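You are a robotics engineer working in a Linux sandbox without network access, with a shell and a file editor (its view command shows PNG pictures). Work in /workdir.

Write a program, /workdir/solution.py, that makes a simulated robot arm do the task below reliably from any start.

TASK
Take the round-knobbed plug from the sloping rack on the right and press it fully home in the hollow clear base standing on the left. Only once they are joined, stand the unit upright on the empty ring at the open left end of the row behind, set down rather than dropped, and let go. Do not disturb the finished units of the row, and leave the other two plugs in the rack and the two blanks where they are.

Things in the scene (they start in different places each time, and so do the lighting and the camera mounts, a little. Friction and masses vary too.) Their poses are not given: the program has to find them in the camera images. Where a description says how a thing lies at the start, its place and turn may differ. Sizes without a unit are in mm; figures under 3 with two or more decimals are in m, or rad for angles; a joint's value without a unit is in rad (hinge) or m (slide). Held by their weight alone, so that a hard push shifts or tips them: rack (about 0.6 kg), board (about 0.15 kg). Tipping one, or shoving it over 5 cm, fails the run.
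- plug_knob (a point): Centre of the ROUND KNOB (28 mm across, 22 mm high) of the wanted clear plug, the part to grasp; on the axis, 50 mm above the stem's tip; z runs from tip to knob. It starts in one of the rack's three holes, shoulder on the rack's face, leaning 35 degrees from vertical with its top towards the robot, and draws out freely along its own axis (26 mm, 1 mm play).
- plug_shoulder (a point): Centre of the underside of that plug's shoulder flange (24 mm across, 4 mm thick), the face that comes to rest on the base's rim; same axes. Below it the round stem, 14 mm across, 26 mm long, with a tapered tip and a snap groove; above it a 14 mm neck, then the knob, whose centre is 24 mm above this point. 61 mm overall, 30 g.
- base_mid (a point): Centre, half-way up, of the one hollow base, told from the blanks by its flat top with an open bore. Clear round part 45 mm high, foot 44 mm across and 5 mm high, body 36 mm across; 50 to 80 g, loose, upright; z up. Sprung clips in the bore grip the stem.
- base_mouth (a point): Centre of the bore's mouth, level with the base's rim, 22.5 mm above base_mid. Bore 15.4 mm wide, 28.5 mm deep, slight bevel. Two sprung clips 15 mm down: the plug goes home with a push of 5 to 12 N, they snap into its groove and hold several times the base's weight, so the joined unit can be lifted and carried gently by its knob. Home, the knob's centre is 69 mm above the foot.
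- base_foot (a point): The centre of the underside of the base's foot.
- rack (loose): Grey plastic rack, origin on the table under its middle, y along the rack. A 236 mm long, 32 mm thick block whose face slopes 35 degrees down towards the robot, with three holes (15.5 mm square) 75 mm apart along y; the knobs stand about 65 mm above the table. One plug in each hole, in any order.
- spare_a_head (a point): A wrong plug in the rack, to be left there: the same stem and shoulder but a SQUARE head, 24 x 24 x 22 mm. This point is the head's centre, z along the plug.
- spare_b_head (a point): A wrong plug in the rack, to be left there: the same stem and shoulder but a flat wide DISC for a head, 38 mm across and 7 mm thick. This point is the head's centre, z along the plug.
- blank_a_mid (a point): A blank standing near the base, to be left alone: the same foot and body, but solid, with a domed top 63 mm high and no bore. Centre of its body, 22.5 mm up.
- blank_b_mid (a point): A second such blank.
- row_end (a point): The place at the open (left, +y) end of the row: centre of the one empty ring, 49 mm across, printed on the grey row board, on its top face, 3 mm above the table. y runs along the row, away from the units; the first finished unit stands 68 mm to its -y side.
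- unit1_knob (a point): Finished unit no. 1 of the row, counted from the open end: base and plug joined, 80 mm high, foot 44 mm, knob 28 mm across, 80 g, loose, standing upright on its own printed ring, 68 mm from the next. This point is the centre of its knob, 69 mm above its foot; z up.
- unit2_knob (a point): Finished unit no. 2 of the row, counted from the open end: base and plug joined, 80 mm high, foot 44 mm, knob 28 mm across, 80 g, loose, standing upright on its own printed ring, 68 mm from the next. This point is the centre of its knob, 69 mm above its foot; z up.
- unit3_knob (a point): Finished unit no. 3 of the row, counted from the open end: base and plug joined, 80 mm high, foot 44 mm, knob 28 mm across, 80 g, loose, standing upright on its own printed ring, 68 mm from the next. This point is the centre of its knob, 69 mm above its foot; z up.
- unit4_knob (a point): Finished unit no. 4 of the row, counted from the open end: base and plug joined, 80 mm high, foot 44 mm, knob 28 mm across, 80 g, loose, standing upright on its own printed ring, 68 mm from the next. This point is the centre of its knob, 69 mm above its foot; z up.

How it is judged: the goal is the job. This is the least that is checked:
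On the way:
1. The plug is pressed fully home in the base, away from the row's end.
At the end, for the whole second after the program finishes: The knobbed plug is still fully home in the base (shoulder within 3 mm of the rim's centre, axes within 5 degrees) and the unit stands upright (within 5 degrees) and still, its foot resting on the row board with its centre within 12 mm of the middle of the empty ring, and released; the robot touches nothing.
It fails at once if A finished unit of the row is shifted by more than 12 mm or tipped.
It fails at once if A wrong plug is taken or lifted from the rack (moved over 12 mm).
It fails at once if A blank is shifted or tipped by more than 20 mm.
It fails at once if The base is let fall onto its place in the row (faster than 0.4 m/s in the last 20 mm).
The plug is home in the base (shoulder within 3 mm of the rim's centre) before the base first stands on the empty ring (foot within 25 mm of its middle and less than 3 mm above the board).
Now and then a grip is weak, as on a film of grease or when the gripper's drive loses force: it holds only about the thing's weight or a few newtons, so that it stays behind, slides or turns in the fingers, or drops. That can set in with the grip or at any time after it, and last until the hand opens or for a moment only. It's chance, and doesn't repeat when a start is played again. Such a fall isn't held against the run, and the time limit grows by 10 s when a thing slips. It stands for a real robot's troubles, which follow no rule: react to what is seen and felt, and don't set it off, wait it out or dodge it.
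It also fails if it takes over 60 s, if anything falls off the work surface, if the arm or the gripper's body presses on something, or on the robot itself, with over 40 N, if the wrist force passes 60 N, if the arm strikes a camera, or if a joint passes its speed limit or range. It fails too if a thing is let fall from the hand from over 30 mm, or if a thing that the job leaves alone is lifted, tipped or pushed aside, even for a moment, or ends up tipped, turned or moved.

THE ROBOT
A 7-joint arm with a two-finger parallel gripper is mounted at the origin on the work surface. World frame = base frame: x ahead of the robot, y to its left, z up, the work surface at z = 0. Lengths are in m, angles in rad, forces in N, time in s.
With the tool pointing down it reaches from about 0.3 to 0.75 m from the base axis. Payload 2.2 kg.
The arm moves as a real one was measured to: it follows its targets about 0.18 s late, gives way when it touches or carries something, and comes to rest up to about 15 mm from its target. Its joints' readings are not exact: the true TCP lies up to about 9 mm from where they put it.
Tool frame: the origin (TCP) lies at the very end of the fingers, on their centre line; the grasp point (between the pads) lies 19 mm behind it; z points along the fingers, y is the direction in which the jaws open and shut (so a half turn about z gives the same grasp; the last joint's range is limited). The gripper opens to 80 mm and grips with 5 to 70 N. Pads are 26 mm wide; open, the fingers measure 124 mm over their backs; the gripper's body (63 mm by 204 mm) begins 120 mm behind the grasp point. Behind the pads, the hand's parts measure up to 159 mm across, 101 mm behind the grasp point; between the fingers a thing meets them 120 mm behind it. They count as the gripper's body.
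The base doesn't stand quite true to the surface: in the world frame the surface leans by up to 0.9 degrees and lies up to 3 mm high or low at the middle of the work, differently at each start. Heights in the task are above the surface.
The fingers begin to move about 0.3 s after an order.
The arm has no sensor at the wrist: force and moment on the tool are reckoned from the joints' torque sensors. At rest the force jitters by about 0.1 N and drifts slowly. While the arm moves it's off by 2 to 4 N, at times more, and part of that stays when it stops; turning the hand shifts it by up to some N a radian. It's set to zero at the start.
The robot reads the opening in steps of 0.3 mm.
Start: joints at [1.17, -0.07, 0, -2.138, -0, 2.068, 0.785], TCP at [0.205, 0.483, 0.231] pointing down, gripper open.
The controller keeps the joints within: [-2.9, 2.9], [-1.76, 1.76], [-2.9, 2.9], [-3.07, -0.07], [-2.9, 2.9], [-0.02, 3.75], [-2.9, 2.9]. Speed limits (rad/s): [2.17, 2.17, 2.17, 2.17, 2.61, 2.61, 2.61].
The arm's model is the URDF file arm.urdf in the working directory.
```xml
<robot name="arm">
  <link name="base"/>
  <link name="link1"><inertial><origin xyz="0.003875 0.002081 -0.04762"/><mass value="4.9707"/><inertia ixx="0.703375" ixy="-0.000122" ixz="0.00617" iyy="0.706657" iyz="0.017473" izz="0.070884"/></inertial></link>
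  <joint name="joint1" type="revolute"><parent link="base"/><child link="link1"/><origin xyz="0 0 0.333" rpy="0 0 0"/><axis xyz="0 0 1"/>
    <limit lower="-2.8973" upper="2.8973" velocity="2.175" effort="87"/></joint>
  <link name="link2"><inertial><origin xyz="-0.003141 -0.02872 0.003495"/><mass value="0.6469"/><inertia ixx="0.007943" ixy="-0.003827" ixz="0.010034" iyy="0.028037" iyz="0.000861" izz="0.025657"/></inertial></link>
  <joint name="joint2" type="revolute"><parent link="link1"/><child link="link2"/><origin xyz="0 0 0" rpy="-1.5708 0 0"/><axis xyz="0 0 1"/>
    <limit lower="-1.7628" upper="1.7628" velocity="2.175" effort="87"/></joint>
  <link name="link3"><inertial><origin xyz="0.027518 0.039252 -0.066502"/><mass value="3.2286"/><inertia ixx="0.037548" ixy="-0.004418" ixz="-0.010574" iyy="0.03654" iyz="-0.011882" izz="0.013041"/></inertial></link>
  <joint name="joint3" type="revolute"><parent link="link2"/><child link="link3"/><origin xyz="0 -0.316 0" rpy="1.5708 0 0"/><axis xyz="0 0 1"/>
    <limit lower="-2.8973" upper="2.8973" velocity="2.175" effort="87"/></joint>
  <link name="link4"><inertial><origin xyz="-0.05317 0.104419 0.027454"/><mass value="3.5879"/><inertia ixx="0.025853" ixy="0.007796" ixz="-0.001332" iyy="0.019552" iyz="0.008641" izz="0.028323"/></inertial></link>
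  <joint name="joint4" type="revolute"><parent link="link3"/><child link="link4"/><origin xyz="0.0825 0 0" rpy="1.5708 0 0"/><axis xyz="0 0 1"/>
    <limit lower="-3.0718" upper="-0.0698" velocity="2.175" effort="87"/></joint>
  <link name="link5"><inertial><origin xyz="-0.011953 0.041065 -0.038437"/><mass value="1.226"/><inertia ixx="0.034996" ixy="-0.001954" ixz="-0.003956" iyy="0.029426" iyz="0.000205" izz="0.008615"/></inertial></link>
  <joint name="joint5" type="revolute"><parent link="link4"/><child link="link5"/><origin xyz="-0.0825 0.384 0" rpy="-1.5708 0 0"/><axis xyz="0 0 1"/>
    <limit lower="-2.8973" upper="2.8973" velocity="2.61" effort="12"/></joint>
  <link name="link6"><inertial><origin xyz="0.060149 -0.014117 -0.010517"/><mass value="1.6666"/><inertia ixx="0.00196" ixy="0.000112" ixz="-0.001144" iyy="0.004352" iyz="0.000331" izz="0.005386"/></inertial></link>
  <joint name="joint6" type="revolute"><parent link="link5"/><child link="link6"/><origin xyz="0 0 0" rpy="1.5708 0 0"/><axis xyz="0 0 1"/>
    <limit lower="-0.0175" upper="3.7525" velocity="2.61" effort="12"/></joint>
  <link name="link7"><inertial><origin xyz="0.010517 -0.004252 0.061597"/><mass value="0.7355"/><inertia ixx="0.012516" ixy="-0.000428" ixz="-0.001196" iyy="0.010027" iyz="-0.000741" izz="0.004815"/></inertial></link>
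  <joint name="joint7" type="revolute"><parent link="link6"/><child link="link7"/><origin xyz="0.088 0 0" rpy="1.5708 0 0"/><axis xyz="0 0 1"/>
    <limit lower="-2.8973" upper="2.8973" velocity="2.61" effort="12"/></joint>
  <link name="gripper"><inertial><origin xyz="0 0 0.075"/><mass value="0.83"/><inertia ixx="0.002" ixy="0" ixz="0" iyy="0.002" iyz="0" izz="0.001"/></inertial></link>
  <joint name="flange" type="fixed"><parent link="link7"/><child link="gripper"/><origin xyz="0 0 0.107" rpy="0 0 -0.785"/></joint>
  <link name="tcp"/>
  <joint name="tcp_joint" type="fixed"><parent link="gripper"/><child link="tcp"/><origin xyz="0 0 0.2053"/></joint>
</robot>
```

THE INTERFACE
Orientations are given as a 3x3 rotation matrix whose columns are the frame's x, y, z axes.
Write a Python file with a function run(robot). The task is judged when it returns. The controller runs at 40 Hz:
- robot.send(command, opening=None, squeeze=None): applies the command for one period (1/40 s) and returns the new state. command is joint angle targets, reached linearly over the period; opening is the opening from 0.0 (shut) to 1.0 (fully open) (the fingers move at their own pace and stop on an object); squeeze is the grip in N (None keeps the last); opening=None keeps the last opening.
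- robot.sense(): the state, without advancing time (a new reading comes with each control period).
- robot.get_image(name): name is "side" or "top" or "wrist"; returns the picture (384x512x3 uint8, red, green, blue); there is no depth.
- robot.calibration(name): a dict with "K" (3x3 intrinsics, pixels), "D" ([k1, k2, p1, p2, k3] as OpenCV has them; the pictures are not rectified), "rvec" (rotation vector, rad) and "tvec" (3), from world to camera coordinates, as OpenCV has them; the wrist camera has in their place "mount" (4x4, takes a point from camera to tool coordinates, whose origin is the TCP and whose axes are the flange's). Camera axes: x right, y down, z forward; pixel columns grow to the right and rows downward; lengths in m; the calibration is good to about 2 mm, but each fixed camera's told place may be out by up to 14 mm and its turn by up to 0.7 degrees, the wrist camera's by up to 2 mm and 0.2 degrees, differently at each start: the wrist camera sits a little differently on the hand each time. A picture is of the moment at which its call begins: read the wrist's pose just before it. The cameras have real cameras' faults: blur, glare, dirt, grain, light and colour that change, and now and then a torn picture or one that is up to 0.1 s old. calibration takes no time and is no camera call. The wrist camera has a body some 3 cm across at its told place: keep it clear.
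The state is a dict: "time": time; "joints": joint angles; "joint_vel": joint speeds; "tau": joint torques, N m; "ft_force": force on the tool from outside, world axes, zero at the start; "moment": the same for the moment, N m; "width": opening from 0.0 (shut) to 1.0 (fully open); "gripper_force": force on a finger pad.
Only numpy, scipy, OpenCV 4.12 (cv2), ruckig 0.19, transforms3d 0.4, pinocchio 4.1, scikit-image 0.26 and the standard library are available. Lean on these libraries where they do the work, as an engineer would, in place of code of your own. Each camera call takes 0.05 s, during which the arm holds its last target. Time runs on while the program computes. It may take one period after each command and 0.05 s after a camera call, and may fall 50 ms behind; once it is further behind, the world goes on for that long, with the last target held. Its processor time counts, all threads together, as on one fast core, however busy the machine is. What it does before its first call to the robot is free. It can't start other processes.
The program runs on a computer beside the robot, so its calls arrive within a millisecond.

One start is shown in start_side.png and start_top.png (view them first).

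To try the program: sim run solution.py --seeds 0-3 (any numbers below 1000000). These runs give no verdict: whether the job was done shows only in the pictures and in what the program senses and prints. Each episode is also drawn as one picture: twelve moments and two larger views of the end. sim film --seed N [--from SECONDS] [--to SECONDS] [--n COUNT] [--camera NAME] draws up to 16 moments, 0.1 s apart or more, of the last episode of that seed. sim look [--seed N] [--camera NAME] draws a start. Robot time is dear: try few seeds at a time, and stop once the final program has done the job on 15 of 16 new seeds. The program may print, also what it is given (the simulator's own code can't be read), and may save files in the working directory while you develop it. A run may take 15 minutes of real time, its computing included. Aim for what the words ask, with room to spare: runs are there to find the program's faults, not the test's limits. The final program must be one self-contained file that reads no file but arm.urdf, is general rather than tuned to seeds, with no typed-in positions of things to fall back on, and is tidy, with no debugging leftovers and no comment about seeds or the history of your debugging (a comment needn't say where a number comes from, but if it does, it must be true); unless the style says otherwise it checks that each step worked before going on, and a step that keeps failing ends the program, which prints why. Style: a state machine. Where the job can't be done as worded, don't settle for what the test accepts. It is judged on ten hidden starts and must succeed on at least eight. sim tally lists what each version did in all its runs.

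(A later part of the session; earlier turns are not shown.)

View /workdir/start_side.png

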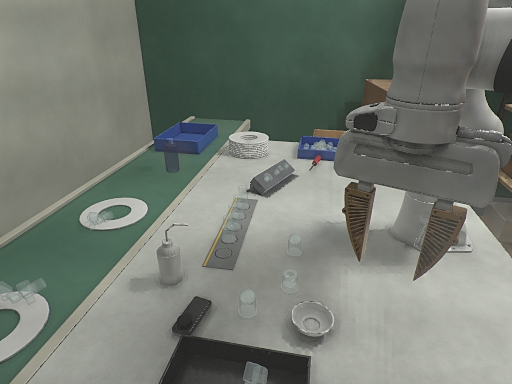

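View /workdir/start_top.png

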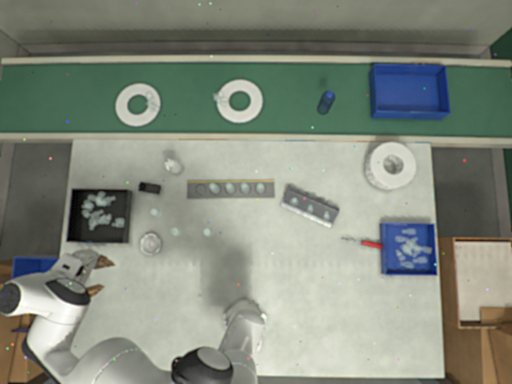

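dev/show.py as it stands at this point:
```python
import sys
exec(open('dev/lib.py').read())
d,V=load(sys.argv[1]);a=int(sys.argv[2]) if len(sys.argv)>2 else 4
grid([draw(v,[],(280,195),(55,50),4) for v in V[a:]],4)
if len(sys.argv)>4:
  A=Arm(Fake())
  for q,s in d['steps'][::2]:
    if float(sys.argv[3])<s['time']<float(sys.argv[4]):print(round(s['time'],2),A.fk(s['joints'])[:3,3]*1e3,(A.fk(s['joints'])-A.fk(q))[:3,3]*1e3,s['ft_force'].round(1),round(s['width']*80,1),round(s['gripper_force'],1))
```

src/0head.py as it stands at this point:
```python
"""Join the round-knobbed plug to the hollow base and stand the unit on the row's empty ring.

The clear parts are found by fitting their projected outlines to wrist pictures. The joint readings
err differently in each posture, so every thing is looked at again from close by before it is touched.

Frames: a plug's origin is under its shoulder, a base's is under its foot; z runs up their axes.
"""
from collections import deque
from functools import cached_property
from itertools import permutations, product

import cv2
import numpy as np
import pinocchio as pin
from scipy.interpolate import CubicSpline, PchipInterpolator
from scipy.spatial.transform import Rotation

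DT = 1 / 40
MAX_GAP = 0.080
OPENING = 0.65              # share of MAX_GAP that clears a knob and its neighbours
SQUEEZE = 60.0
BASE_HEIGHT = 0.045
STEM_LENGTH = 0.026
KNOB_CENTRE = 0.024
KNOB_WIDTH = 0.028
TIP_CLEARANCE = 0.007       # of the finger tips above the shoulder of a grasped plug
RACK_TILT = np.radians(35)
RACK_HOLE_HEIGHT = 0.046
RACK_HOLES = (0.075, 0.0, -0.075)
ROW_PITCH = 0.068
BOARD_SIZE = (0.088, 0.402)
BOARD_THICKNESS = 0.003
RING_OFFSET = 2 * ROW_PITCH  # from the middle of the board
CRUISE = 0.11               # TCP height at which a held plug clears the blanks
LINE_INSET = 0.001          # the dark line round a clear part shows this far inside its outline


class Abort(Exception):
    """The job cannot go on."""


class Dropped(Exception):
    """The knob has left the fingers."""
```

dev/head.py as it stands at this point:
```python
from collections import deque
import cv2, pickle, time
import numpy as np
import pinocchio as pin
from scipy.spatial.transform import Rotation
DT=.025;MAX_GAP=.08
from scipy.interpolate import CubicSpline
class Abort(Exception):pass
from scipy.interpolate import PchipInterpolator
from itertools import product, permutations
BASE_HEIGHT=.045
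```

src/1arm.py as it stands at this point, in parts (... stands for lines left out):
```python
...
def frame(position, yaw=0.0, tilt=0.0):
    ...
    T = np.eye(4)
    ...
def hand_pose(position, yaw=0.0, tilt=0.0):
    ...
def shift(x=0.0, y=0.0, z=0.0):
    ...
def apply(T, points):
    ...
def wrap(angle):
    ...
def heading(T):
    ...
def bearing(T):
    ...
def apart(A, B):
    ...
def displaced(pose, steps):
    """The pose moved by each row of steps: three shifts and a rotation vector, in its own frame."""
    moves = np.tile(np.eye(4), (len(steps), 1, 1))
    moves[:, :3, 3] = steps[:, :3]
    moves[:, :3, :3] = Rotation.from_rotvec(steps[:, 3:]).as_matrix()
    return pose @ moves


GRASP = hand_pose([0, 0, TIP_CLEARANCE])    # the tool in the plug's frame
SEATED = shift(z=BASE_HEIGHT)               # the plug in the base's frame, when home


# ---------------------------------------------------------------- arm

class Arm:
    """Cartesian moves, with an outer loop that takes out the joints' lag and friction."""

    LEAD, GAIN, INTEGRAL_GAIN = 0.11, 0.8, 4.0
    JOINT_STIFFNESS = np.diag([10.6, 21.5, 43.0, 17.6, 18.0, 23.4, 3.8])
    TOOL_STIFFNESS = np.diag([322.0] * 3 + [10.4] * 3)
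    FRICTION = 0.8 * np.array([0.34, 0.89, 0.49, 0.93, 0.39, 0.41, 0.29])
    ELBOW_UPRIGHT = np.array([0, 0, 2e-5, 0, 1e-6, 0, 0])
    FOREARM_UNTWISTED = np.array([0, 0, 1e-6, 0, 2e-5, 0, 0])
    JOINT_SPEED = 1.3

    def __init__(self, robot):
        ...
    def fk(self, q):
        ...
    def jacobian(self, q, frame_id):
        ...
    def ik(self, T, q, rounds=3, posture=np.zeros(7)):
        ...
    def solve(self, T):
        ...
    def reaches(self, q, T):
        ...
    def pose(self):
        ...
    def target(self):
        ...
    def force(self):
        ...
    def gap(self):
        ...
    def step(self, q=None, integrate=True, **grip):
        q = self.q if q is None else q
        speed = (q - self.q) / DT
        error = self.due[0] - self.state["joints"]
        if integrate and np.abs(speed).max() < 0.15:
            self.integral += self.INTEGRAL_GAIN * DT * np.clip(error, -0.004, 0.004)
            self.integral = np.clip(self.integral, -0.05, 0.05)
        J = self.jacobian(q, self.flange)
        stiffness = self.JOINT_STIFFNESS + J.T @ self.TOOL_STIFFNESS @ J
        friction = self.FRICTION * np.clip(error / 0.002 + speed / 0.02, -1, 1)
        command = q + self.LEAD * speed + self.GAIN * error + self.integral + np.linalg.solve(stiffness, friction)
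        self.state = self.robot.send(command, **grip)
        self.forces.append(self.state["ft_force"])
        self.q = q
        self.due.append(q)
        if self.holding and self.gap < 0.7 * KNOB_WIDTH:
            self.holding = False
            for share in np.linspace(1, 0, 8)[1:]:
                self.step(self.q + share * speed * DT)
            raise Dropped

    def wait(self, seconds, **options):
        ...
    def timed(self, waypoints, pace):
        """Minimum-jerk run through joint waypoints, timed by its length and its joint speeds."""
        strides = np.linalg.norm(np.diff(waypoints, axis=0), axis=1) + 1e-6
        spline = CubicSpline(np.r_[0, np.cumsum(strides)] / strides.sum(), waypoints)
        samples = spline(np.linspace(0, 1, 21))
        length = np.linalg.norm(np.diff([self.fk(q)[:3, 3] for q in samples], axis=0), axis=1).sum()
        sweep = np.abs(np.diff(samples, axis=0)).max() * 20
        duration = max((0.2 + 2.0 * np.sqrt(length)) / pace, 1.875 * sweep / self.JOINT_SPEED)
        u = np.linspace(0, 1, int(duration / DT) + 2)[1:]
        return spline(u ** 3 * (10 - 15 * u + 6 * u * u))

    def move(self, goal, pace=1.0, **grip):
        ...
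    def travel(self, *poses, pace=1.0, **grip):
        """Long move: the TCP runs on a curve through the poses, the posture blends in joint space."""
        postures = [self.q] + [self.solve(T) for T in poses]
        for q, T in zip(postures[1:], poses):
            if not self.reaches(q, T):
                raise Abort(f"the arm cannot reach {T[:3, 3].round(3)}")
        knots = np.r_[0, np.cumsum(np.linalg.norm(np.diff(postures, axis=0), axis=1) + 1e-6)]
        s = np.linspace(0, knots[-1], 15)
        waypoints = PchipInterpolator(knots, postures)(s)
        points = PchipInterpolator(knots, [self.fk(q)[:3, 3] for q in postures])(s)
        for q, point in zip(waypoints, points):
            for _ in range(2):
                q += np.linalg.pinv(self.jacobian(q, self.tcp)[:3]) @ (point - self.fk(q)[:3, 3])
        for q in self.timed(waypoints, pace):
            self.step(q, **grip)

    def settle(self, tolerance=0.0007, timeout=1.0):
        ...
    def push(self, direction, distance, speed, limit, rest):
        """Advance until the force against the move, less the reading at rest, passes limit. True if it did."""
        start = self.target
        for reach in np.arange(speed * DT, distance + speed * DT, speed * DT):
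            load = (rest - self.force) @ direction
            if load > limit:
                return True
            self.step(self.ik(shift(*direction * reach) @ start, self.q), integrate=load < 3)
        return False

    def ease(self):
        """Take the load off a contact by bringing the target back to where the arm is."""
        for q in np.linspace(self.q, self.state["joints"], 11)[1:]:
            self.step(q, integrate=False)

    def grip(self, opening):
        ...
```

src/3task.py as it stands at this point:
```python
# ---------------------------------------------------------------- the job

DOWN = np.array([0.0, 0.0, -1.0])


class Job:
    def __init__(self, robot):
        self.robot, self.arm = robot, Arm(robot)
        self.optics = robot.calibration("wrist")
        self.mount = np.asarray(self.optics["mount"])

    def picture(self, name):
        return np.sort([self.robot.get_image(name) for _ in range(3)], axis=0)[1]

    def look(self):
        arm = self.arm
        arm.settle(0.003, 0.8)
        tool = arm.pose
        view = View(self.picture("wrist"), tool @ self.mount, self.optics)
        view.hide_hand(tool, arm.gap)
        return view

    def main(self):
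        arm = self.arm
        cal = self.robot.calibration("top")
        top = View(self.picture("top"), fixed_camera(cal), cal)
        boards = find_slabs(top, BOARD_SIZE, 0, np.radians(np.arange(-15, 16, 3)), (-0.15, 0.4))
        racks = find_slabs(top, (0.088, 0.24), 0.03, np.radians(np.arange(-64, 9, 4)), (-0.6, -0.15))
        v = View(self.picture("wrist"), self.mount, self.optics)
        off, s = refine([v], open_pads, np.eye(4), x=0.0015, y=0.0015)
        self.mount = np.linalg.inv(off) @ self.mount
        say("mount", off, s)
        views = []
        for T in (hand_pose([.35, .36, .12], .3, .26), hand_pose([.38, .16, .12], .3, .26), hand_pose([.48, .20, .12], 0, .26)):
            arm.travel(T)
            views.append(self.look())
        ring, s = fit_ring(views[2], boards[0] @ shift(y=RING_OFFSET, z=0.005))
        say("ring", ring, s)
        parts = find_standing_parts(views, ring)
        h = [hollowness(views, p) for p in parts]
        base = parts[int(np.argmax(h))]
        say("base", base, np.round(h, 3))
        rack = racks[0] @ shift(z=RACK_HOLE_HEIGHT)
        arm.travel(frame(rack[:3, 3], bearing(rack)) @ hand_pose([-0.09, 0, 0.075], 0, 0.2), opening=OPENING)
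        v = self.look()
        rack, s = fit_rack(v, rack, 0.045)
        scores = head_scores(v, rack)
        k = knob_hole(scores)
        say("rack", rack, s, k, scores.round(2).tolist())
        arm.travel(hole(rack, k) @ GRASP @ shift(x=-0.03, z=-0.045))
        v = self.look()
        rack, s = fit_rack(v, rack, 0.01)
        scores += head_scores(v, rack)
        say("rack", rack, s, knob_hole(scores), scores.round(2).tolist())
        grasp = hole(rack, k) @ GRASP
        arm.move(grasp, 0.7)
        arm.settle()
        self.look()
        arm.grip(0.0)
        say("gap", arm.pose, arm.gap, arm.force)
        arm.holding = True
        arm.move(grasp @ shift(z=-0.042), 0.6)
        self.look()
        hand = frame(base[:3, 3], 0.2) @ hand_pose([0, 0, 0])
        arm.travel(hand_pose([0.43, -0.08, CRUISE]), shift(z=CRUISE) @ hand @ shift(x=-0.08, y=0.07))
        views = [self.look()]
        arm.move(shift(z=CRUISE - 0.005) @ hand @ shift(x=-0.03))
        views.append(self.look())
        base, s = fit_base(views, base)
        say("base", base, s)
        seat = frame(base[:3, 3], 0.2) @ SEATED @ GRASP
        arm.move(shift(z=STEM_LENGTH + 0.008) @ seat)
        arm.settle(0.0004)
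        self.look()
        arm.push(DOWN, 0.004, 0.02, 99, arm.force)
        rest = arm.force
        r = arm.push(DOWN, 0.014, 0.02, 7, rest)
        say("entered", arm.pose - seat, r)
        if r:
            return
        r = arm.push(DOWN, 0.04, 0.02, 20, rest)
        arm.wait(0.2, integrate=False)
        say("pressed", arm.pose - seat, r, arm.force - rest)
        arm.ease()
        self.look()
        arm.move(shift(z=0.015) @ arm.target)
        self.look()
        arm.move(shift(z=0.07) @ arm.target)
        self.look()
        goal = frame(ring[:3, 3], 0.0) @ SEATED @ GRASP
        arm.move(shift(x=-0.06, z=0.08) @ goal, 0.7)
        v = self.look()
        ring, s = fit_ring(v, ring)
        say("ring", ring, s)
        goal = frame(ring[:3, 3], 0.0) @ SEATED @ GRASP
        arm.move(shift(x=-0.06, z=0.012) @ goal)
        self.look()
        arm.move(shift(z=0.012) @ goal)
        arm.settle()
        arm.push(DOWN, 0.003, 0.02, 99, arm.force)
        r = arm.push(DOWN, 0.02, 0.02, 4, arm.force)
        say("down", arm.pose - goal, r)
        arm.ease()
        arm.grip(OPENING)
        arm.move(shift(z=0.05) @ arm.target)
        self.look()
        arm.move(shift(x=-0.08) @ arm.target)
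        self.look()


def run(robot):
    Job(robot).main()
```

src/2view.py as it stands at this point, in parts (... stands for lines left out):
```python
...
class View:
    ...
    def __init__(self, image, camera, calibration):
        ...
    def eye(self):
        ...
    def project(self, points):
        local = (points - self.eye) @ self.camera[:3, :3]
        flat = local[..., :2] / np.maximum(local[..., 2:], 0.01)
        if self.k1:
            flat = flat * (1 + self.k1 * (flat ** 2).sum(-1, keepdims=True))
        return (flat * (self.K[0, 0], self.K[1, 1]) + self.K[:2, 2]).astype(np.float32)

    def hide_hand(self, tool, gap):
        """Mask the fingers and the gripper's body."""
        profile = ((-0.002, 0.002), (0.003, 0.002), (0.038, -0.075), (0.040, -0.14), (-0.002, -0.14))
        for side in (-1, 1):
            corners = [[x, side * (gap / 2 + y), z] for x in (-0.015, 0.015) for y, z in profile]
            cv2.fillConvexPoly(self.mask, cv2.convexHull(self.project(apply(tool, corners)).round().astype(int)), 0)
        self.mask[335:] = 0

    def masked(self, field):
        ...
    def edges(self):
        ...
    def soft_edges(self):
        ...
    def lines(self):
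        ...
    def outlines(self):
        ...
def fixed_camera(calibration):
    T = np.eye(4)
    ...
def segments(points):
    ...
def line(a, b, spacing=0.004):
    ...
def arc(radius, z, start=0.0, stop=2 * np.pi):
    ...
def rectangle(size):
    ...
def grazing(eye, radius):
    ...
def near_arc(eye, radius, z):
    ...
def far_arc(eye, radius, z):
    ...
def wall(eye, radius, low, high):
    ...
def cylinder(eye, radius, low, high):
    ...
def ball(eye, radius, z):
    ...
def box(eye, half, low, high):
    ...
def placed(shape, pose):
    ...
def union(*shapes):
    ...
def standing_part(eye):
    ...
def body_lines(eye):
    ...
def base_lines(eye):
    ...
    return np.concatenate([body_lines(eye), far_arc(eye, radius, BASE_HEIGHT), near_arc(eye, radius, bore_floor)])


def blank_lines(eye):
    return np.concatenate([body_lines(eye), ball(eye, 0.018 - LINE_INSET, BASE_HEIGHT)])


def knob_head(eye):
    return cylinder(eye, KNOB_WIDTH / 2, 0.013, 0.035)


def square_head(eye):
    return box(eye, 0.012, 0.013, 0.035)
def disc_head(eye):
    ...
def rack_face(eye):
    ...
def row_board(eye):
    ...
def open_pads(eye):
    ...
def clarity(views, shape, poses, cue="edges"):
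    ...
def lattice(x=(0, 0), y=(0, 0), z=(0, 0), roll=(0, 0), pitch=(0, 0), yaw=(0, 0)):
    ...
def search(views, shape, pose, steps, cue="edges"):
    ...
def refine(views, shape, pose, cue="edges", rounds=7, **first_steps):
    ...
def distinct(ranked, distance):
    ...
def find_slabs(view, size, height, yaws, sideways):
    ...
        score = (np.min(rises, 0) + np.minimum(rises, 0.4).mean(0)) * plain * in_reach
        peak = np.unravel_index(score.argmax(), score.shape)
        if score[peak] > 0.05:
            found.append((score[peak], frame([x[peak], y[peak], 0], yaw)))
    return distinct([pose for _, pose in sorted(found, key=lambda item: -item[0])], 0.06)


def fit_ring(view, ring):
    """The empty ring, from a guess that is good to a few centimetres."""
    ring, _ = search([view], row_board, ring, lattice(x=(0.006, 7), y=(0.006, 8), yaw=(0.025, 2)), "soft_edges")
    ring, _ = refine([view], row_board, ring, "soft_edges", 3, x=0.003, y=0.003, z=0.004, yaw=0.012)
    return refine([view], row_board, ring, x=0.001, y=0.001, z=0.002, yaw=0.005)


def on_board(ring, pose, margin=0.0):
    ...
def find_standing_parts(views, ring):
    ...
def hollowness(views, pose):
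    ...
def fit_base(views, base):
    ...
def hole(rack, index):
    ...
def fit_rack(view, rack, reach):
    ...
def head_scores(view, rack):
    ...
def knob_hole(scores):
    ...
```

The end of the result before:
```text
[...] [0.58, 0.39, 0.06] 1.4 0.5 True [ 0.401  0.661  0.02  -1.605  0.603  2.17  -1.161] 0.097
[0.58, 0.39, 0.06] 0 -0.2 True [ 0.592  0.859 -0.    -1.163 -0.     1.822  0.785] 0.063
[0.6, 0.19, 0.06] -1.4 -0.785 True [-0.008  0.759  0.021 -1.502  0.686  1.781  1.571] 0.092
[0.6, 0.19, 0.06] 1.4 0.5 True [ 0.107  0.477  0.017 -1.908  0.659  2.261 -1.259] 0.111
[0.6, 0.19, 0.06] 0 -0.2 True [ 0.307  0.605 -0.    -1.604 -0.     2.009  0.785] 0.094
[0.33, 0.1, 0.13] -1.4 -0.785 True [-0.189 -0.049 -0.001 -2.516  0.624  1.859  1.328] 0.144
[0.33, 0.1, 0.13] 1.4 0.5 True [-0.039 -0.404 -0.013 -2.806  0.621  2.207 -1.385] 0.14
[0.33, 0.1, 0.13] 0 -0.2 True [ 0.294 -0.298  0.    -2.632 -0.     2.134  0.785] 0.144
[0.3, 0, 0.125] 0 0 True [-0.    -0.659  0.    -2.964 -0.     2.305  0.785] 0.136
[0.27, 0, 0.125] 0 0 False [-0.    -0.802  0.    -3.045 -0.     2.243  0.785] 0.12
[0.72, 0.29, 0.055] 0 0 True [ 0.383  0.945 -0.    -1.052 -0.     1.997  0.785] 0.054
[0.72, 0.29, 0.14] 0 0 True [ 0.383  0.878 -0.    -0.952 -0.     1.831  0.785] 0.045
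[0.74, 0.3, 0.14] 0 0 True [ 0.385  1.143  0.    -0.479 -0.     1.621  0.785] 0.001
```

```bash
cd /workdir; python - <<'E'
exec(open('dev/lib.py').read())
for s in (0,2,3):
    d,V=load(s);v=np.array([x['joint_vel'] for q,x in d['steps']]);t=np.array([x['time'] for q,x in d['steps']]);Q=np.array([q for q,x in d['steps']])
    i,j=np.unravel_index(np.abs(v).argmax(),v.shape);print(s,t[i],j,np.abs(v).max(0))
    if s==0:print(np.c_[t,v[:,j],np.gradient(Q[:,j])*40][i-14:i+14:2].T)
    A=Arm(Fake());e=np.array([np.linalg.norm((A.fk(x['joints'])-A.fk(q))[:3,3]) for q,(_,x) in zip(Q[:-2],d['steps'][2:])]);print(' max err',e.max(),t[e.argmax()])
    print([round(w.t,1) for w in V])
E
```

```text
0 15.375 0 [1.725 0.764 1.291 0.882 0.29  1.318 1.169]
[[15.025 15.075 15.125 15.175 15.225 15.275 15.325 15.375 15.425 15.475 15.525 15.575 15.625 15.675]
 [-0.69  -0.616 -0.49  -0.245  0.422  1.263  1.639  1.725  1.587  1.199  0.867  0.644  0.532  0.503]
 [-0.524 -0.319  0.296  1.226  1.23   1.184  1.141  1.071  0.994  0.92   0.848  0.778  0.708  0.64 ]]
 max err 0.03324392147070691 15.2
[2.1, 3.7, 5.3, 7.6, 9.4, 11.6, 13.5, 16.6, 18.1, 19.9, 23.4, 24.7, 26.2, 27.7, 29.2, 34.0, 35.3]
2 15.65 0 [1.581 0.765 1.29  0.904 0.291 1.347 1.079]
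 max err 0.020319889438397316 15.45
[2.2, 3.7, 5.4, 7.7, 9.7, 11.8, 13.7, 16.8, 18.1, 19.9, 23.2, 24.2, 25.7, 27.4, 29.0, 34.0, 35.3]
3 4.55 2 [1.277 0.765 1.292 0.969 0.452 0.81  0.971]
 max err 0.013644727132038431 25.3333
[2.2, 3.9, 5.6, 7.8, 10.8, 12.9, 14.8, 19.6, 20.9, 22.6, 25.6, 26.4, 27.9, 29.6, 31.1, 35.9, 37.5]
```

```bash
cd /workdir; python - <<'E'
s=open('src/0head.py').read()
s=s.replace("from scipy.interpolate import CubicSpline, PchipInterpolator","from scipy.interpolate import BPoly, CubicSpline")
s=s.replace("from collections import deque","from collections import Counter, deque")
s=s.replace("CRUISE = 0.11               # TCP height at which a held plug clears the blanks\n","CRUISE = 0.12               # height at which the fingers, or a held plug's shoulder, clear all parts\nLOW_CARRY, HIGH_CARRY = 0.016, 0.078    # of a unit's foot: round the blanks, or over them\n")
open('src/0head.py','w').write(s)
s=open('src/1arm.py').read()
s=s.replace("    JOINT_SPEED = 1.3\n","    JOINT_SPEED = np.array([1.25] * 4 + [1.6] * 3)\n    JOINT_ACCELERATION = 4.0\n")
i=s.index('        sweep = np.abs');j=s.index('        u = np.linspace(0, 1, int(dur')
s=s[:i]+'''        unit_run = spline(minimum_jerk(40))
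        speed = np.abs(np.diff(unit_run, axis=0) * 40 / self.JOINT_SPEED).max()
        acceleration = np.abs(np.diff(unit_run, 2, axis=0) * 40 ** 2 / self.JOINT_ACCELERATION).max()
        duration = max((0.2 + 2.0 * np.sqrt(length)) / pace, speed, np.sqrt(acceleration))
        return spline(minimum_jerk(int(duration / DT) + 1))

'''+s[s.index('    def move('):]
s=s.replace('''class Arm:''','''def minimum_jerk(steps):
    u = np.linspace(0, 1, steps + 1)[1:]
    return u ** 3 * (10 - 15 * u + 6 * u * u)


class Arm:''')
s=s.replace('"""Long move: the TCP runs on a curve through the poses, the posture blends in joint space."""','"""Long move to the last pose, bending towards the others; the posture blends in joint space."""')
i=s.index('        knots = np.r_[0');j=s.index('        for q, point in zip')
s=s[:i]+'''        waypoints, points = (BPoly(np.array(controls)[:, None], [0, 1])(np.linspace(0, 1, 15))
                             for controls in (postures, [self.fk(q)[:3, 3] for q in postures]))
'''+s[j:]
s=s.replace("self.gap < 0.7 * KNOB_WIDTH","self.gap < 0.6 * KNOB_WIDTH")
s=s.replace('''SEATED = shift(z=BASE_HEIGHT)               # the plug in the base's frame, when home
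''','''SEATED = shift(z=BASE_HEIGHT)               # the plug in the base's frame, when home
KNOB = shift(z=KNOB_CENTRE)                 # the knob's centre in the plug's frame
DOWN = np.array([0.0, 0.0, -1.0])
''')
i=s.index('    def push(');j=s.index('    def ease')
s=s[:i]+'''    def lower(self, distance, limit, speed=0.02):
        """Sink until the upward force, over that in the first free millimetres, passes limit. True if it did."""
        start, rest = self.target, []
        for depth in np.arange(1, distance / speed / DT + 1) * speed * DT:
            if depth < 0.004:
                rest.append(self.force[2])
                self.rest = np.mean(rest)
            if self.force[2] - self.rest > limit:
                return True
            self.step(self.ik(shift(z=-depth) @ start, self.q), integrate=self.force[2] - self.rest < 3)
        return False

'''.replace('''        start, rest = self.target, []
''','''        start = self.target
''').replace('''            if depth < 0.004:
                rest.append(self.force[2])
                self.rest = np.mean(rest)
            if self.force[2] - self.rest > limit:''','''            load = self.force[2] - rest
            if load > limit:''').replace("self.force[2] - self.rest < 3","load < 3").replace("limit, speed=0.02","limit, rest, speed=0.02").replace("over that in the first free millimetres","less its reading at rest")+s[j:]
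s=s.replace("DOWN = np.array([0.0, 0.0, -1.0])\n","")
s=s.replace('''    def ease(self):''','''    def rise(self, height, **grip):
        self.move(shift(z=height) @ self.target, **grip)

    def ease(self):''')
open('src/1arm.py','w').write(s)
s=open('src/2view.py').read()
s=s.replace('''def knob_head(eye):''','''def plug_lines(eye):
    """The knob, and the neck and the stem with its groove as they show through it."""
    knob, stem = KNOB_WIDTH / 2 - 0.7 * LINE_INSET, 0.007 - 0.7 * LINE_INSET
    return np.concatenate([wall(eye, knob, 0.013, 0.035), far_arc(eye, knob, 0.035), wall(eye, stem, -0.021, 0.017),
                           far_arc(eye, stem, 0.017), near_arc(eye, stem, -0.0105), far_arc(eye, stem, -0.0165)])


def plug_edges(eye):
    return np.concatenate([knob_head(eye), cylinder(eye, 0.012, 0.0, 0.004), wall(eye, 0.007, -0.023, 0.013)])


unit_lines = union(plug_lines, placed(base_lines, np.linalg.inv(SEATED)))
unit_edges = union(lambda eye: cylinder(eye, KNOB_WIDTH / 2, 0.013, 0.035), placed(standing_part, np.linalg.inv(SEATED)))


def knob_head(eye):''')
s+='''def fit_hold(view, shape, hold):
    """Where a held plug lies in the tool frame, and whether it has slipped from hold.

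    The jaws leave it free to slide in their plane and to turn about the knob.
    """
    knob = view.tool @ hold @ KNOB
    shape = placed(shape, np.linalg.inv(KNOB))
    near, _ = search([view], shape, knob, lattice(x=(0.0006, 4), y=(0.0005, 1), pitch=(0.015, 3)), "outlines")
    near, near_score = refine([view], shape, near, "outlines", 3, x=0.0003, y=0.0003, pitch=0.008)
    slides = displaced(view.tool @ shift(y=(np.linalg.inv(view.tool) @ near)[1, 3], z=-0.014),
                       lattice(x=(0.001, 11), z=(0.005, 3)))
    found = []
    for tilt in lean(hold) + np.radians(np.arange(-42, 43, 3)):
        poses = slides @ np.linalg.inv(hand_pose([0, 0, 0], tilt=tilt))
        scores = clarity([view], shape, poses, "outlines")
        found.append((poses[scores.argmax()], scores.max()))
    found = [refine([view], shape, pose, "outlines", 5, x=0.0006, z=0.002, pitch=0.02)
             for pose, _ in sorted(found, key=lambda item: -item[1])[:3]]
    far, far_score = max(found, key=lambda item: item[1])
    slipped = near_score < 0.8 * far_score
    say("  hold", np.linalg.inv(knob) @ near, near_score, (np.linalg.inv(knob) @ near)[0, 2], (np.linalg.inv(knob) @ far)[:3, 3] * 1e3, (np.linalg.inv(knob) @ far)[0, 2], far_score)
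    return np.linalg.inv(view.tool) @ (far if slipped else near) @ np.linalg.inv(KNOB), slipped


def lean(hold):
    """The tilt of the hand at which a held plug is upright."""
    return np.arctan2(hold[0, 2], -hold[2, 2]) * -1


def find_standing_base(view, spot, others):
    """The base, if it stands within a few centimetres of spot and is none of the other parts."""
    found = [search([view], standing_part, shift(x, y) @ spot, lattice(x=(0.003, 6), y=(0.003, 6)))
             for x, y in product((-0.039, 0.0, 0.039), repeat=2)]
    ranked = [pose for pose, _ in sorted(found, key=lambda item: -item[1])
              if all(apart(pose, other) > 0.03 for other in others)]
    fitted = []
    for pose in distinct(ranked, 0.01)[:3]:
        pose, _ = search([view], base_lines, pose, lattice(x=(0.0008, 5), y=(0.0008, 5)), "outlines")
        fitted.append(refine([view], base_lines, pose, "outlines", 4, x=0.0004, y=0.0004))
    base, score = max(fitted, key=lambda item: item[1], default=(None, 0.0))
    say("  standing", base, score)
    return base if score > 0.2 else None


def find_plug_in(view, base):
    """The plug, if it stands in the base's bore, home or not."""
    plug, score = search([view], knob_head, base @ SEATED @ shift(z=0.006), lattice(y=(0.0005, 1), z=(0.0007, 14)))
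    say("  plug in", np.linalg.inv(base @ SEATED) @ plug, score)
    return plug if score > 0.3 else None


def find_lying(views, shape, tilt, spot, free):
    """A plug or a unit on its side, within 20 cm of spot, at a place for which free holds."""
    grid = displaced(spot @ shift(z=KNOB_WIDTH / 2), lattice(x=(0.005, 40), y=(0.005, 40)))
    pixels = [view.project(grid[:, :3, 3]).reshape(81, 81, 2) for view in views]
    busy = np.min([cv2.remap(cv2.GaussianBlur(np.hypot(view.edges[..., 0], view.edges[..., 1]), (0, 0), 7), at,
                             None, cv2.INTER_LINEAR) for view, at in zip(views, pixels)], axis=0)
    peaks = peak_local_max(busy, min_distance=4, exclude_border=False)
    places = [pose for pose in grid.reshape(81, 81, 4, 4)[tuple(peaks.T)] if free(pose)][:5]
    found = [search(views, shape, frame(place[:3, 3], yaw, tilt), lattice(y=(0.005, 4), z=(0.005, 6)), "soft_edges")
             for place in places for yaw in np.radians(np.arange(0, 360, 20))]
    fitted = [fit_lying(views, shape, pose) for pose, _ in sorted(found, key=lambda item: -item[1])[:4]]
    pose, score = max(fitted, key=lambda item: item[1], default=(None, 0.0))
    say("  lying", pose, [round(s, 2) for _, s in fitted])
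    return pose if score > 0.3 else None


def fit_lying(views, shape, pose):
    pose, _ = search(views, shape, pose, lattice(y=(0.002, 4), z=(0.002, 4), roll=(0.07, 3)))
    return refine(views, shape, pose, y=0.001, z=0.001, roll=0.035)


def low_route(start, ring, obstacles):
    """Stops on the shortest way round the obstacles to the board's edge before the ring, or None.

    The way keeps out of the corner beyond both the start and the ring, where other things stand.
    """
    def clear(*stops):
        points = np.concatenate([np.linspace(a[:2, 3], b[:2, 3], 20) for a, b in zip(stops, stops[1:])])
        in_corner = (points[:, 0] > start[0, 3] + 0.01) & (points[:, 1] > ring[1, 3] + 0.05)
        return not in_corner.any() and all(np.linalg.norm(points - other[:2, 3], axis=1).min() > 0.057
                                           for other in obstacles)

    gates = [gate for gate in (ring @ shift(-0.075, y) for y in (0.0, 0.04, -0.04, 0.08, -0.08)) if clear(gate, ring)]
    if on_board(ring, start, 0.035) and clear(start, ring):
        return []
    routes = [[gate] for gate in gates if clear(start, gate)]
    if not routes:
        bends = [bend for bend in displaced(start, lattice(x=(0.02, 5), y=(0.02, 5)))
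                 if not on_board(ring, bend, 0.03) and 0.36 < bend[0, 3] and bend[1, 3] < start[1, 3] + 0.03]
        routes = [[bend, gate] for gate in gates for bend in bends if clear(start, bend, gate)]
    return min(routes, key=lambda stops: sum(map(apart, [start] + stops, stops + [ring])), default=None)


'''
s=s.replace('''    def hide_hand(self, tool, gap):
        """Mask the fingers and the gripper's body."""
''','''    def hide_hand(self, tool, gap):
        """Mask the fingers and the gripper's body."""
        self.tool = tool
''').replace("return np.arctan2(hold[0, 2], -hold[2, 2]) * -1","return np.arctan2(hold[0, 2], -hold[2, 2])")
open('src/2view.py','w').write(s)
s=open('src/0head.py').read().replace("import Rotation\n","import Rotation\nfrom skimage.feature import peak_local_max\n");open('src/0head.py','w').write(s)
E
cat > src/3task.py <<'E'
# ---------------------------------------------------------------- the job

class Job:
    """A state machine: each state is a method that does one step, checks it and returns the next state."""

    MAX_VISITS = 4
    SURVEY = (hand_pose([0.35, 0.36, CRUISE], 0.3, 0.26), hand_pose([0.38, 0.16, CRUISE], 0.3, 0.26),
              hand_pose([0.48, 0.20, CRUISE], 0.0, 0.26))
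    HUB = hand_pose([0.38, -0.05, CRUISE])  # draws the way from the rack over the bare middle of the table
    PICK_TILT = np.radians(45)

    def __init__(self, robot):
        self.robot, self.arm = robot, Arm(robot)
        self.optics = robot.calibration("wrist")
        self.mount = np.asarray(self.optics["mount"])
        self.visits = Counter()
        self.trouble = "no reason is known"
        self.boards = self.racks = self.blanks = ()
        self.ring = self.base = self.rack = None
        self.heads = None       # head_scores, summed over the looks at the rack
        self.plug = None        # where the plug was last seen, or left the hand
        self.hold = None        # the plug in the tool frame
        self.joined = False

    def run(self):
        state = self.find_fixtures
        while state:
            self.current = state.__name__; say(self.current)
            self.visits[state] += 1
            if self.visits[state] > self.MAX_VISITS:
                raise Abort(f"{state.__name__} keeps failing: {self.trouble}")
            try:
                state = state()
            except Dropped:
                self.plug = self.arm.pose @ self.hold
                self.arm.move(self.arm.target @ shift(z=-0.03), opening=OPENING)
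                at_rack = state == self.draw_plug
                state = self.retry(self.grasp_plug if at_rack else self.take_stock, "the knob left the fingers")

    def retry(self, state, trouble):
        self.trouble = trouble
        print(f"{self.arm.state['time']:.1f} s: {trouble}")
        return state

    # -- sensing

    def picture(self, name):
        """The median of three frames, which drops a torn or stale one."""
        return np.sort([self.robot.get_image(name) for _ in range(3)], axis=0)[1]

    def look(self):
        self.arm.settle(0.003, 0.8)
        view = View(self.picture("wrist"), self.arm.pose @ self.mount, self.optics)
        view.hide_hand(self.arm.pose, self.arm.gap)
        return view

    def look_from(self, *poses, **grip):
        self.arm.travel(*poses, **grip)
        return self.look()

    def look_at(self, spot, back, right):
        """A slanting view of a place on the table, with the fingers down."""
        position = spot[:3, 3] + [-back, -right, CRUISE]
        position[:2] *= max(1.0, 0.33 / np.linalg.norm(position[:2]))
        return self.look_from(hand_pose(position, bearing(spot) / 2), opening=OPENING)

    def calibrate_mount(self, views):
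        """Correct the wrist camera's told place by where it sees the open fingers."""
        on_hand = [View(view.image, self.mount, self.optics) for view in views]
        offset, score = refine(on_hand, open_pads, np.eye(4), x=0.0015, y=0.0015)
        if score > 0.4:
            self.mount = np.linalg.inv(offset) @ self.mount
        for view in views:
            view.camera = view.tool @ self.mount

    def row_units(self):
        return [self.ring @ shift(y=-i * ROW_PITCH) for i in range(1, 5)]

    # -- handling

    def upright_over(self, place, height=0.0):
        """The tool pose that holds the plug upright, height above where it is home in a base at place.

        A hand that has to lean for this leans to the right, where there is room.
        """
        tilt = lean(self.hold)
        yaw = heading(self.ring) if abs(tilt) < 0.2 else bearing(place) + np.copysign(1.4, tilt)
        shoulder = place[:3, 3] + [0, 0, BASE_HEIGHT + height]
        tool = hand_pose(shoulder, yaw, tilt)
        return tool @ shift(*-self.hold[:3, 3])

    def close_on(self, plug):
        """Close the fingers. True if they now squeeze something as wide as the knob."""
        self.arm.grip(0.0)
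        self.hold = np.linalg.inv(self.arm.pose) @ plug
        self.hold[1, 3] = 0.0
        gripped = 0.8 < self.arm.gap / KNOB_WIDTH < 1.1 and self.arm.state["gripper_force"] > SQUEEZE / 3
        say("  grip", self.hold, self.arm.gap, self.arm.state["gripper_force"])
        self.arm.holding = gripped
        return gripped

    def let_go(self):
        """Open the fingers and draw them back clear of the knob."""
        self.plug = self.arm.pose @ self.hold
        self.arm.grip(OPENING)
        self.arm.move(self.arm.target @ shift(z=-0.02))
        self.arm.rise(0.03)

    def touch_down(self, distance):
        """Lower the hand gently until it, or what it holds, is borne by something."""
        self.arm.settle(0.001, 0.4)
        self.arm.lower(distance, 4.5, self.arm.force[2], speed=0.015)
        self.arm.ease()

    def unit_is_firm(self, view):
        self.hold, slipped = fit_hold(view, unit_lines, self.hold)
        return not slipped

    # -- states: finding the things

    def find_fixtures(self):
        """Rough places of the board and the rack, from above."""
        optics = self.robot.calibration("top")
        view = View(self.picture("top"), fixed_camera(optics), optics)
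        self.boards = find_slabs(view, BOARD_SIZE, 0.0, np.radians(np.arange(-15, 16, 3)), (-0.15, 0.4))
        self.racks = find_slabs(view, (0.088, 0.24), 0.03, np.radians(np.arange(-64, 9, 4)), (-0.6, -0.15))
        if not self.boards or not self.racks:
            return self.retry(self.find_fixtures, "the top camera shows no board or no rack")
        return self.survey

    def survey(self):
        """Find the empty ring, the base and the blanks."""
        attempt = self.visits[self.survey] - 1
        views = [self.look_from(shift(0.012 * attempt, -0.025 * attempt) @ pose) for pose in self.SURVEY]
        self.calibrate_mount(views)
        self.ring, score = max((fit_ring(views[-1], board @ shift(y=RING_OFFSET, z=BOARD_THICKNESS), 0.045)
                                for board in self.boards[:1 + attempt]), key=lambda item: item[1])
        say("  ring", self.ring, score)
        if score < 0.55:
            return self.retry(self.survey, "the row's rings were not found")
        parts = find_standing_parts(views, self.ring)
        evidence = np.array([hollowness(views, part) for part in parts])
        say("  parts", None, evidence)
        if len(parts) < 3 or evidence.max() < max(0.05, np.median(evidence) + 0.04):
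            return self.retry(self.survey, "the base cannot be told from the blanks")
        self.base = parts.pop(evidence.argmax())
        self.blanks = parts
        return self.find_plug

    def find_plug(self):
        """Fit the rack and tell its three plugs apart."""
        guess = self.racks[(self.visits[self.find_plug] - 1) % len(self.racks)] @ shift(z=RACK_HOLE_HEIGHT)
        view = self.look_from(frame(guess[:3, 3], bearing(guess)) @ hand_pose([-0.09, 0, 0.08], 0, 0.2), opening=OPENING)
        self.rack, score = fit_rack(view, guess, 0.045)
        self.heads = head_scores(view, self.rack)
        say("  rack", self.rack, score, self.heads.round(2).tolist())
        if score < 0.6 or self.heads.max() < 0.35:
            return self.retry(self.find_plug, "no rack with plugs was found")
        return self.grasp_plug

    # -- states: joining

    def grasp_plug(self):
        index = knob_hole(self.heads)
        view = self.look_from(hole(self.rack, index) @ GRASP @ shift(x=-0.03, z=-0.045))
        rack, score = fit_rack(view, self.rack, 0.015)
        if score < 0.55:
            return self.retry(self.find_plug, "the rack was lost from view")
        self.rack, heads = rack, head_scores(view, rack)
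        say("  rack", self.rack, score, index, heads.round(2).tolist())
        if self.plug is not None and heads[index, 0] < 0.35:
            return self.retry(self.take_stock, "the plug is no longer in the rack")
        self.heads += heads
        if knob_hole(self.heads) != index:
            return self.retry(self.grasp_plug, "from close by, the knob is in another hole")
        self.arm.move(hole(rack, index) @ GRASP, 0.7)
        self.arm.settle()
        if self.close_on(hole(rack, index)):
            return self.draw_plug
        if 0.6 < self.arm.gap / KNOB_WIDTH <= 0.8:
            self.heads[index, 0] -= 1.0
        self.let_go()
        return self.retry(self.grasp_plug, "the fingers did not close firmly on a round knob")

    def draw_plug(self):
        self.arm.move(self.arm.target @ shift(z=-STEM_LENGTH - 0.028), 0.6)
        return self.carry_plug

    def carry_plug(self):
        """Bring the plug near the base, then measure both in the same pictures."""
        height = CRUISE - BASE_HEIGHT
        route = [self.HUB] if self.arm.pose[1, 3] < self.HUB[1, 3] - 0.05 else []
        first = self.look_from(*route, shift(-0.07, -0.07) @ self.upright_over(self.base, height))
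        tilt = lean(self.hold)
        self.hold, slipped = fit_hold(first, plug_lines, self.hold)
        if slipped and abs(lean(self.hold) - tilt) > 0.1:
            return self.retry(self.carry_plug, "the plug has turned in the fingers")
        self.arm.move(shift(x=-0.035) @ self.upright_over(self.base, height - 0.01))
        second = self.look()
        self.hold, _ = fit_hold(second, plug_lines, self.hold)
        base, score = fit_base([first, second], self.base)
        say("  base", base, score)
        if score < 0.25:
            return self.retry(self.carry_plug, "the base is not where it was seen")
        self.base = base
        return self.enter_bore

    def enter_bore(self):
        self.arm.move(self.upright_over(self.base, STEM_LENGTH + 0.010))
        self.arm.settle(0.0005, 0.7)
        rest = self.arm.force[2]
        blocked = self.arm.lower(0.020, 7.0, rest)
        say("  entered", self.arm.pose - self.upright_over(self.base), blocked, self.arm.force[2] - rest)
        if blocked:
            self.arm.ease()
            self.arm.rise(0.035)
            return self.retry(self.carry_plug, "the stem missed the bore")
        return self.press

    def press(self):
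        """Push well past the clips' force; the plug is home if the hand stops at the shoulder's height."""
        rest = self.arm.force[2]
        stopped = self.arm.lower(0.045, 19.0, rest)
        self.arm.wait(0.2, integrate=False)
        proud = (self.arm.pose @ self.hold)[2, 3] - (self.base @ SEATED)[2, 3]
        say("  pressed", self.arm.pose - self.upright_over(self.base), stopped, self.arm.force[2] - rest)
        self.arm.ease()
        if stopped and -0.0055 < proud < 0.003 and abs(lean(self.hold)) < 0.1:
            return self.lift_unit
        self.let_go()
        return self.retry(self.take_stock, f"the press ended {proud * 1000:+.0f} mm from home or in a leaning grip")

    # -- states: placing

    def lift_unit(self):
        """Lift a little and see that the base comes along."""
        self.base[:2, 3] = (self.arm.pose @ self.hold @ np.linalg.inv(SEATED))[:2, 3]
        self.arm.rise(LOW_CARRY)
        view = self.look()
        seat = view.tool @ self.hold @ np.linalg.inv(SEATED)
        lifted, left = (search([view], body_lines, seat @ shift(z=z), lattice(x=(0.0005, 3), y=(0.0005, 2)), "outlines")[1]
                        for z in (0.0, -LOW_CARRY))
        say("  lifted", None, lifted, left)
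        self.joined = True
        if not self.unit_is_firm(view):
            return self.retry(self.put_down, "the unit did not come up firmly")
        return self.carry_unit

    def carry_unit(self):
        """Carry it low where there is a way, so that it stays standing should it drop."""
        route = low_route(self.base, self.ring, self.blanks + self.row_units())
        height = LOW_CARRY
        if route is None:
            route, height = [shift(y=self.ring[1, 3] - self.base[1, 3]) @ self.base], HIGH_CARRY
            self.arm.rise(HIGH_CARRY - LOW_CARRY)
        say("  route", None, height, [r[:2, 3].round(3).tolist() for r in route])
        for stop in route:
            self.arm.move(self.upright_over(frame([*stop[:2, 3], self.base[2, 3]]), height), 0.6)
        if route and height == LOW_CARRY and not self.unit_is_firm(self.look()):
            return self.retry(self.put_down, "the unit has slipped in the fingers")
        self.arm.move(self.upright_over(self.ring, height - BOARD_THICKNESS), 0.6)
        return self.aim_at_ring

    def aim_at_ring(self):
        view = self.look()
        ring, score = fit_ring(view, self.ring, 0.012)
        say("  ring", ring, score)
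        if score < 0.45:
            return self.retry(self.aim_at_ring, "the row's rings were lost from view")
        self.ring = ring
        if not self.unit_is_firm(view):
            return self.retry(self.put_down, "the unit has slipped in the fingers")
        self.arm.move(self.upright_over(ring, 0.008))
        return self.put_down

    def put_down(self):
        """Stand the unit upright on what is below it, and let go."""
        foot = self.arm.pose @ self.hold @ np.linalg.inv(SEATED)
        floor = self.ring[2, 3] if on_board(self.ring, foot) else self.base[2, 3]
        if abs(foot[2, 3] - floor - 0.008) > 0.006 or abs(foot[2, 2]) < np.cos(0.05):
            self.arm.move(self.upright_over(frame([*foot[:2, 3], floor]), 0.008))
        self.touch_down(0.022)
        say("  down", self.arm.pose @ self.hold @ np.linalg.inv(SEATED), floor)
        self.let_go()
        return self.take_stock

    def take_stock(self):
        """With the hand empty, see how the base and the plug stand, and go on from there."""
        spot = frame([*self.plug[:2, 3], self.base[2, 3]])
        if not self.joined and apart(spot, self.base) > 0.04:
            return self.find_fallen
        if on_board(self.ring, spot):
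            spot[2, 3] = self.ring[2, 3]
        view = self.look_at(spot, 0.10, 0.11)
        base = find_standing_base(view, spot, self.blanks + self.row_units())
        plug = None if base is None else find_plug_in(view, base)
        if plug is None:
            return self.retry(self.find_fallen, "the plug does not stand in an upright base")
        self.base, self.plug = base, plug
        if self.joined and apart(base, self.ring) < 0.03:
            self.ring, _ = fit_ring(view, self.ring, 0.012)
            say("  final", base - self.ring)
            if apart(base, self.ring) < 0.007:
                print(f"Done: the unit stands {apart(base, self.ring) * 1000:.1f} mm from the ring's middle.")
                return None
        return self.regrasp

    # -- states: recovering

    def regrasp(self):
        """Grasp the plug that stands in the base, and press it home again unless it is known to be."""
        grasp = frame(self.plug[:3, 3], heading(self.ring)) @ GRASP
        self.arm.travel(shift(z=0.045) @ grasp)
        self.arm.move(grasp, 0.8)
        self.arm.settle()
        if not self.close_on(grasp @ np.linalg.inv(GRASP)):
            self.let_go()
            return self.retry(self.take_stock, "the fingers did not close firmly on the knob")
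        return self.press

    def find_fallen(self):
        """Look for the plug, or the whole unit, lying on the table."""
        attempt = self.visits[self.find_fallen] - 1
        spot = frame([*self.plug[:2, 3], self.base[2, 3]])
        views = [self.look_at(spot, 0.13 + 0.03 * attempt, right) for right in (0.06, -0.04)]
        standing = self.blanks + self.row_units() + ([] if self.joined else [self.base])

        def free(place):
            x, y, _ = apply(np.linalg.inv(self.rack), place[:3, 3])
            return (abs(x) > 0.05 or abs(y) > 0.125) and all(apart(place, other) > 0.03 for other in standing)

        plug = find_lying(views, *self.lying_model(), spot, free)
        if plug is None:
            return self.retry(self.find_fallen, "nothing is seen lying where the knob was lost")
        self.plug = plug
        return self.turn_fallen

    def lying_model(self):
        """The shape of what has fallen, and its axis's angle from the vertical."""
        return (unit_edges, np.radians(95.7)) if self.joined else (plug_edges, np.radians(90))

    def grasp_lying(self, yaw, tilt):
        """Feel for the table with the finger tips either side of the knob, and close just above it."""
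        knob = (self.plug @ KNOB)[:3, 3]
        tips = frame(knob, yaw) @ hand_pose([0.013 * np.sin(tilt), 0, 0.013 * np.sin(tilt) - 0.006], 0, tilt)
        self.arm.travel(shift(z=CRUISE - 0.04) @ tips)
        self.arm.move(tips)
        self.touch_down(0.025)
        table = self.arm.pose[2, 3] - 0.013 * np.sin(tilt)
        self.arm.rise(0.002)
        self.plug[2, 3] += table + KNOB_WIDTH / 2 - knob[2]
        return self.close_on(self.plug)

    def turn_fallen(self):
        """Lay it on the bare middle of the table, tip to the left, where a slanting grasp has room."""
        turn = wrap(heading(self.plug) - bearing(self.plug))
        flip = 0.0 if abs(turn - 1.0) < 2.0 else np.pi
        if not self.grasp_lying(heading(self.plug) + flip, 0.0):
            self.let_go()
            return self.retry(self.find_fallen, "the fingers missed the lying knob")
        self.arm.rise(0.07)
        over = hand_pose([0.43, -0.03, self.arm.target[2, 3]], np.pi / 2 + flip)
        self.arm.travel(over)
        self.arm.rise(-0.06)
        self.touch_down(0.025)
        self.let_go()
        return self.pick_fallen

    def pick_fallen(self):
        """Grasp it at a slant; leaning the hand as far the other way then brings it upright."""
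        over = frame(self.plug[:3, 3], heading(self.plug)) @ hand_pose([-0.05, 0, 0.07], 0, self.PICK_TILT)
        shape, tilt = self.lying_model()
        self.plug, score = fit_lying([self.look_from(over)], shape, frame(self.plug[:3, 3], heading(self.plug), tilt))
        say("  lying", self.plug, score)
        if score < 0.3:
            return self.retry(self.find_fallen, "it has rolled away")
        if not self.grasp_lying(heading(self.plug), self.PICK_TILT):
            self.let_go()
            return self.retry(self.find_fallen, "the fingers missed the lying knob")
        self.arm.rise(CRUISE)
        if not self.joined:
            return self.carry_plug
        self.hold, _ = fit_hold(self.look(), unit_lines, self.hold)
        self.arm.travel(self.upright_over(frame([*self.plug[:2, 3], self.base[2, 3]]), 0.05))
        return self.put_down


def run(robot):
    job = Job(robot)
    try:
        job.run()
    except Abort as reason:
        print(f"Stopped: {reason}")
E
python - <<'E'
s=open('src/2view.py').read()
s=s.replace('''def fit_ring(view, ring):
    """The empty ring, from a guess that is good to a few centimetres."""
    ring, _ = search([view], row_board, ring, lattice(x=(0.006, 7), y=(0.006, 8), yaw=(0.025, 2)), "soft_edges")''','''def fit_ring(view, ring, reach):
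    """The empty ring, from a guess that is good to reach."""
    count = round(reach / 0.006)
    ring, _ = search([view], row_board, ring, lattice(x=(0.006, count), y=(0.006, count), yaw=(0.025, 2)), "soft_edges")''')
open('src/2view.py','w').write(s)
E
cat > dev/t_hold.py <<'E'
exec(open('dev/lib.py').read())
def say(n,T=None,*a):print(n,'' if T is None else np.round(T[:3,3]*1e3,1),*[np.round(x,3) for x in a])
H0=np.linalg.inv(GRASP)
for t in (-.3,.4):h=np.linalg.inv(hand_pose([0,0,0],0,t));print(t,lean(h))
for s in (8,0,1,2,3):
    d,V=load(s);print('seed',s);H=H0;t=time.time()
    for k in (7,8):H,sl=fit_hold(V[k],plug_lines,H)
    print(time.time()-t)
    for k in (11,13,14):
        fit_hold(V[k],unit_lines,H)
    v=V[11];seat=v.tool@H@np.linalg.inv(SEATED)
    print([round(search([v],body_lines,seat@shift(z=z),lattice(x=(.0005,3),y=(.0005,2)),'outlines')[1],2).item() for z in (.005,0,-.005,-.01,-.016)])
E
OMP_NUM_THREADS=1 python dev/t_hold.py
```

```text
-0.3 -0.30000000000000004
0.4 0.3999999999999999
seed 8
  hold [-1.1  0.1 -0. ] 0.352 0.017 [-0.    0.09  2.  ] 0.025 0.348
  hold [0. 0. 0.] 0.353 -0.0 [ 1.103 -0.     2.019] 0.009 0.348
1.0080509185791016
  hold [ 0. -0.  0.] 0.369 -0.011 [ 1.103 -0.     2.019] 0.005 0.371
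  hold [ 0.  0. -0.] 0.372 -0.015 [1.103 0.    2.019] 0.0 0.371
  hold [0. 0. 0.] 0.344 -0.009 [ 1.249 -0.     2.499] 0.008 0.348
[0.39, 0.39, 0.39, 0.39, 0.31]
seed 0
  hold [-0.9  0.1  0. ] 0.356 -0.0 [-0.332  0.09   0.894] 0.002 0.356
  hold [ 0. -0.  0.] 0.329 -0.006 [ 0.712 -0.     1.374] 0.005 0.333
0.5283780097961426
  hold [ 0.  -0.1  0. ] 0.362 0.006 [-0.373 -0.147 -0.514] 0.0 0.36
  hold [ 0.  -0.1 -0. ] 0.4 0.006 [ 1.091 -0.09   2.003] 0.017 0.404
  hold [-0.  -0.1  0. ] 0.369 0.004 [-0.167 -0.147 -0.308] 0.005 0.368
[0.37, 0.37, 0.36, 0.28, 0.2]
seed 1
  hold [-1.1  0.1  0. ] 0.32 0.002 [-0.654  0.063  0.546] 0.009 0.316
  hold [-0.   0.2  0. ] 0.341 0.0 [0.42  0.153 0.597] 0.004 0.338
0.3835148811340332
  hold [ 0.1 -0.  -0. ] 0.353 -0.0 [1.947 0.    3.396] 0.02 0.355
  hold [-0.  0.  0.] 0.353 -0.004 [2.103 0.    3.687] 0.02 0.353
  hold [0. 0. 0.] 0.31 -0.002 [1.311 0.    1.998] 0.014 0.31
[0.39, 0.39, 0.38, 0.32, 0.22]
seed 2
  hold [-3.1 -0.4 -0. ] 0.402 -0.018 [-3.02  -0.437  0.   ] -0.019 0.402
  hold [0.  0.1 0. ] 0.411 0.0 [0.586 0.147 1.008] 0.006 0.413
0.36638975143432617
  hold [ 0.  -0.2 -0. ] 0.378 -0.009 [ 0.592 -0.237  1.005] -0.002 0.373
  hold [ 0.  -0.2  0. ] 0.387 -0.011 [-0.739 -0.153 -1.314] -0.018 0.389
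  hold [-0.  -0.2  0. ] 0.344 -0.009 [-1.248 -0.237 -2.252] -0.025 0.345
[0.4, 0.44, 0.42, 0.38, 0.27]
seed 3
  hold [-1.3  0.2 -0. ] 0.354 -0.011 [-0.5    0.153  1.314] -0.0 0.348
  hold [0.1 0.  0. ] 0.33 0.002 [0.862 0.    1.308] 0.005 0.325
0.30324244499206543
  hold [-0.1  0.2 -0. ] 0.343 -0.015 [1.158 0.237 1.988] 0.0 0.345
  hold [0.  0.1 0. ] 0.392 -0.011 [0.659 0.09  1.301] -0.007 0.391
  hold [ 0.   0.2 -0. ] 0.341 -0.015 [0.953 0.153 1.507] -0.005 0.34
[0.34, 0.36, 0.35, 0.35, 0.29]
```

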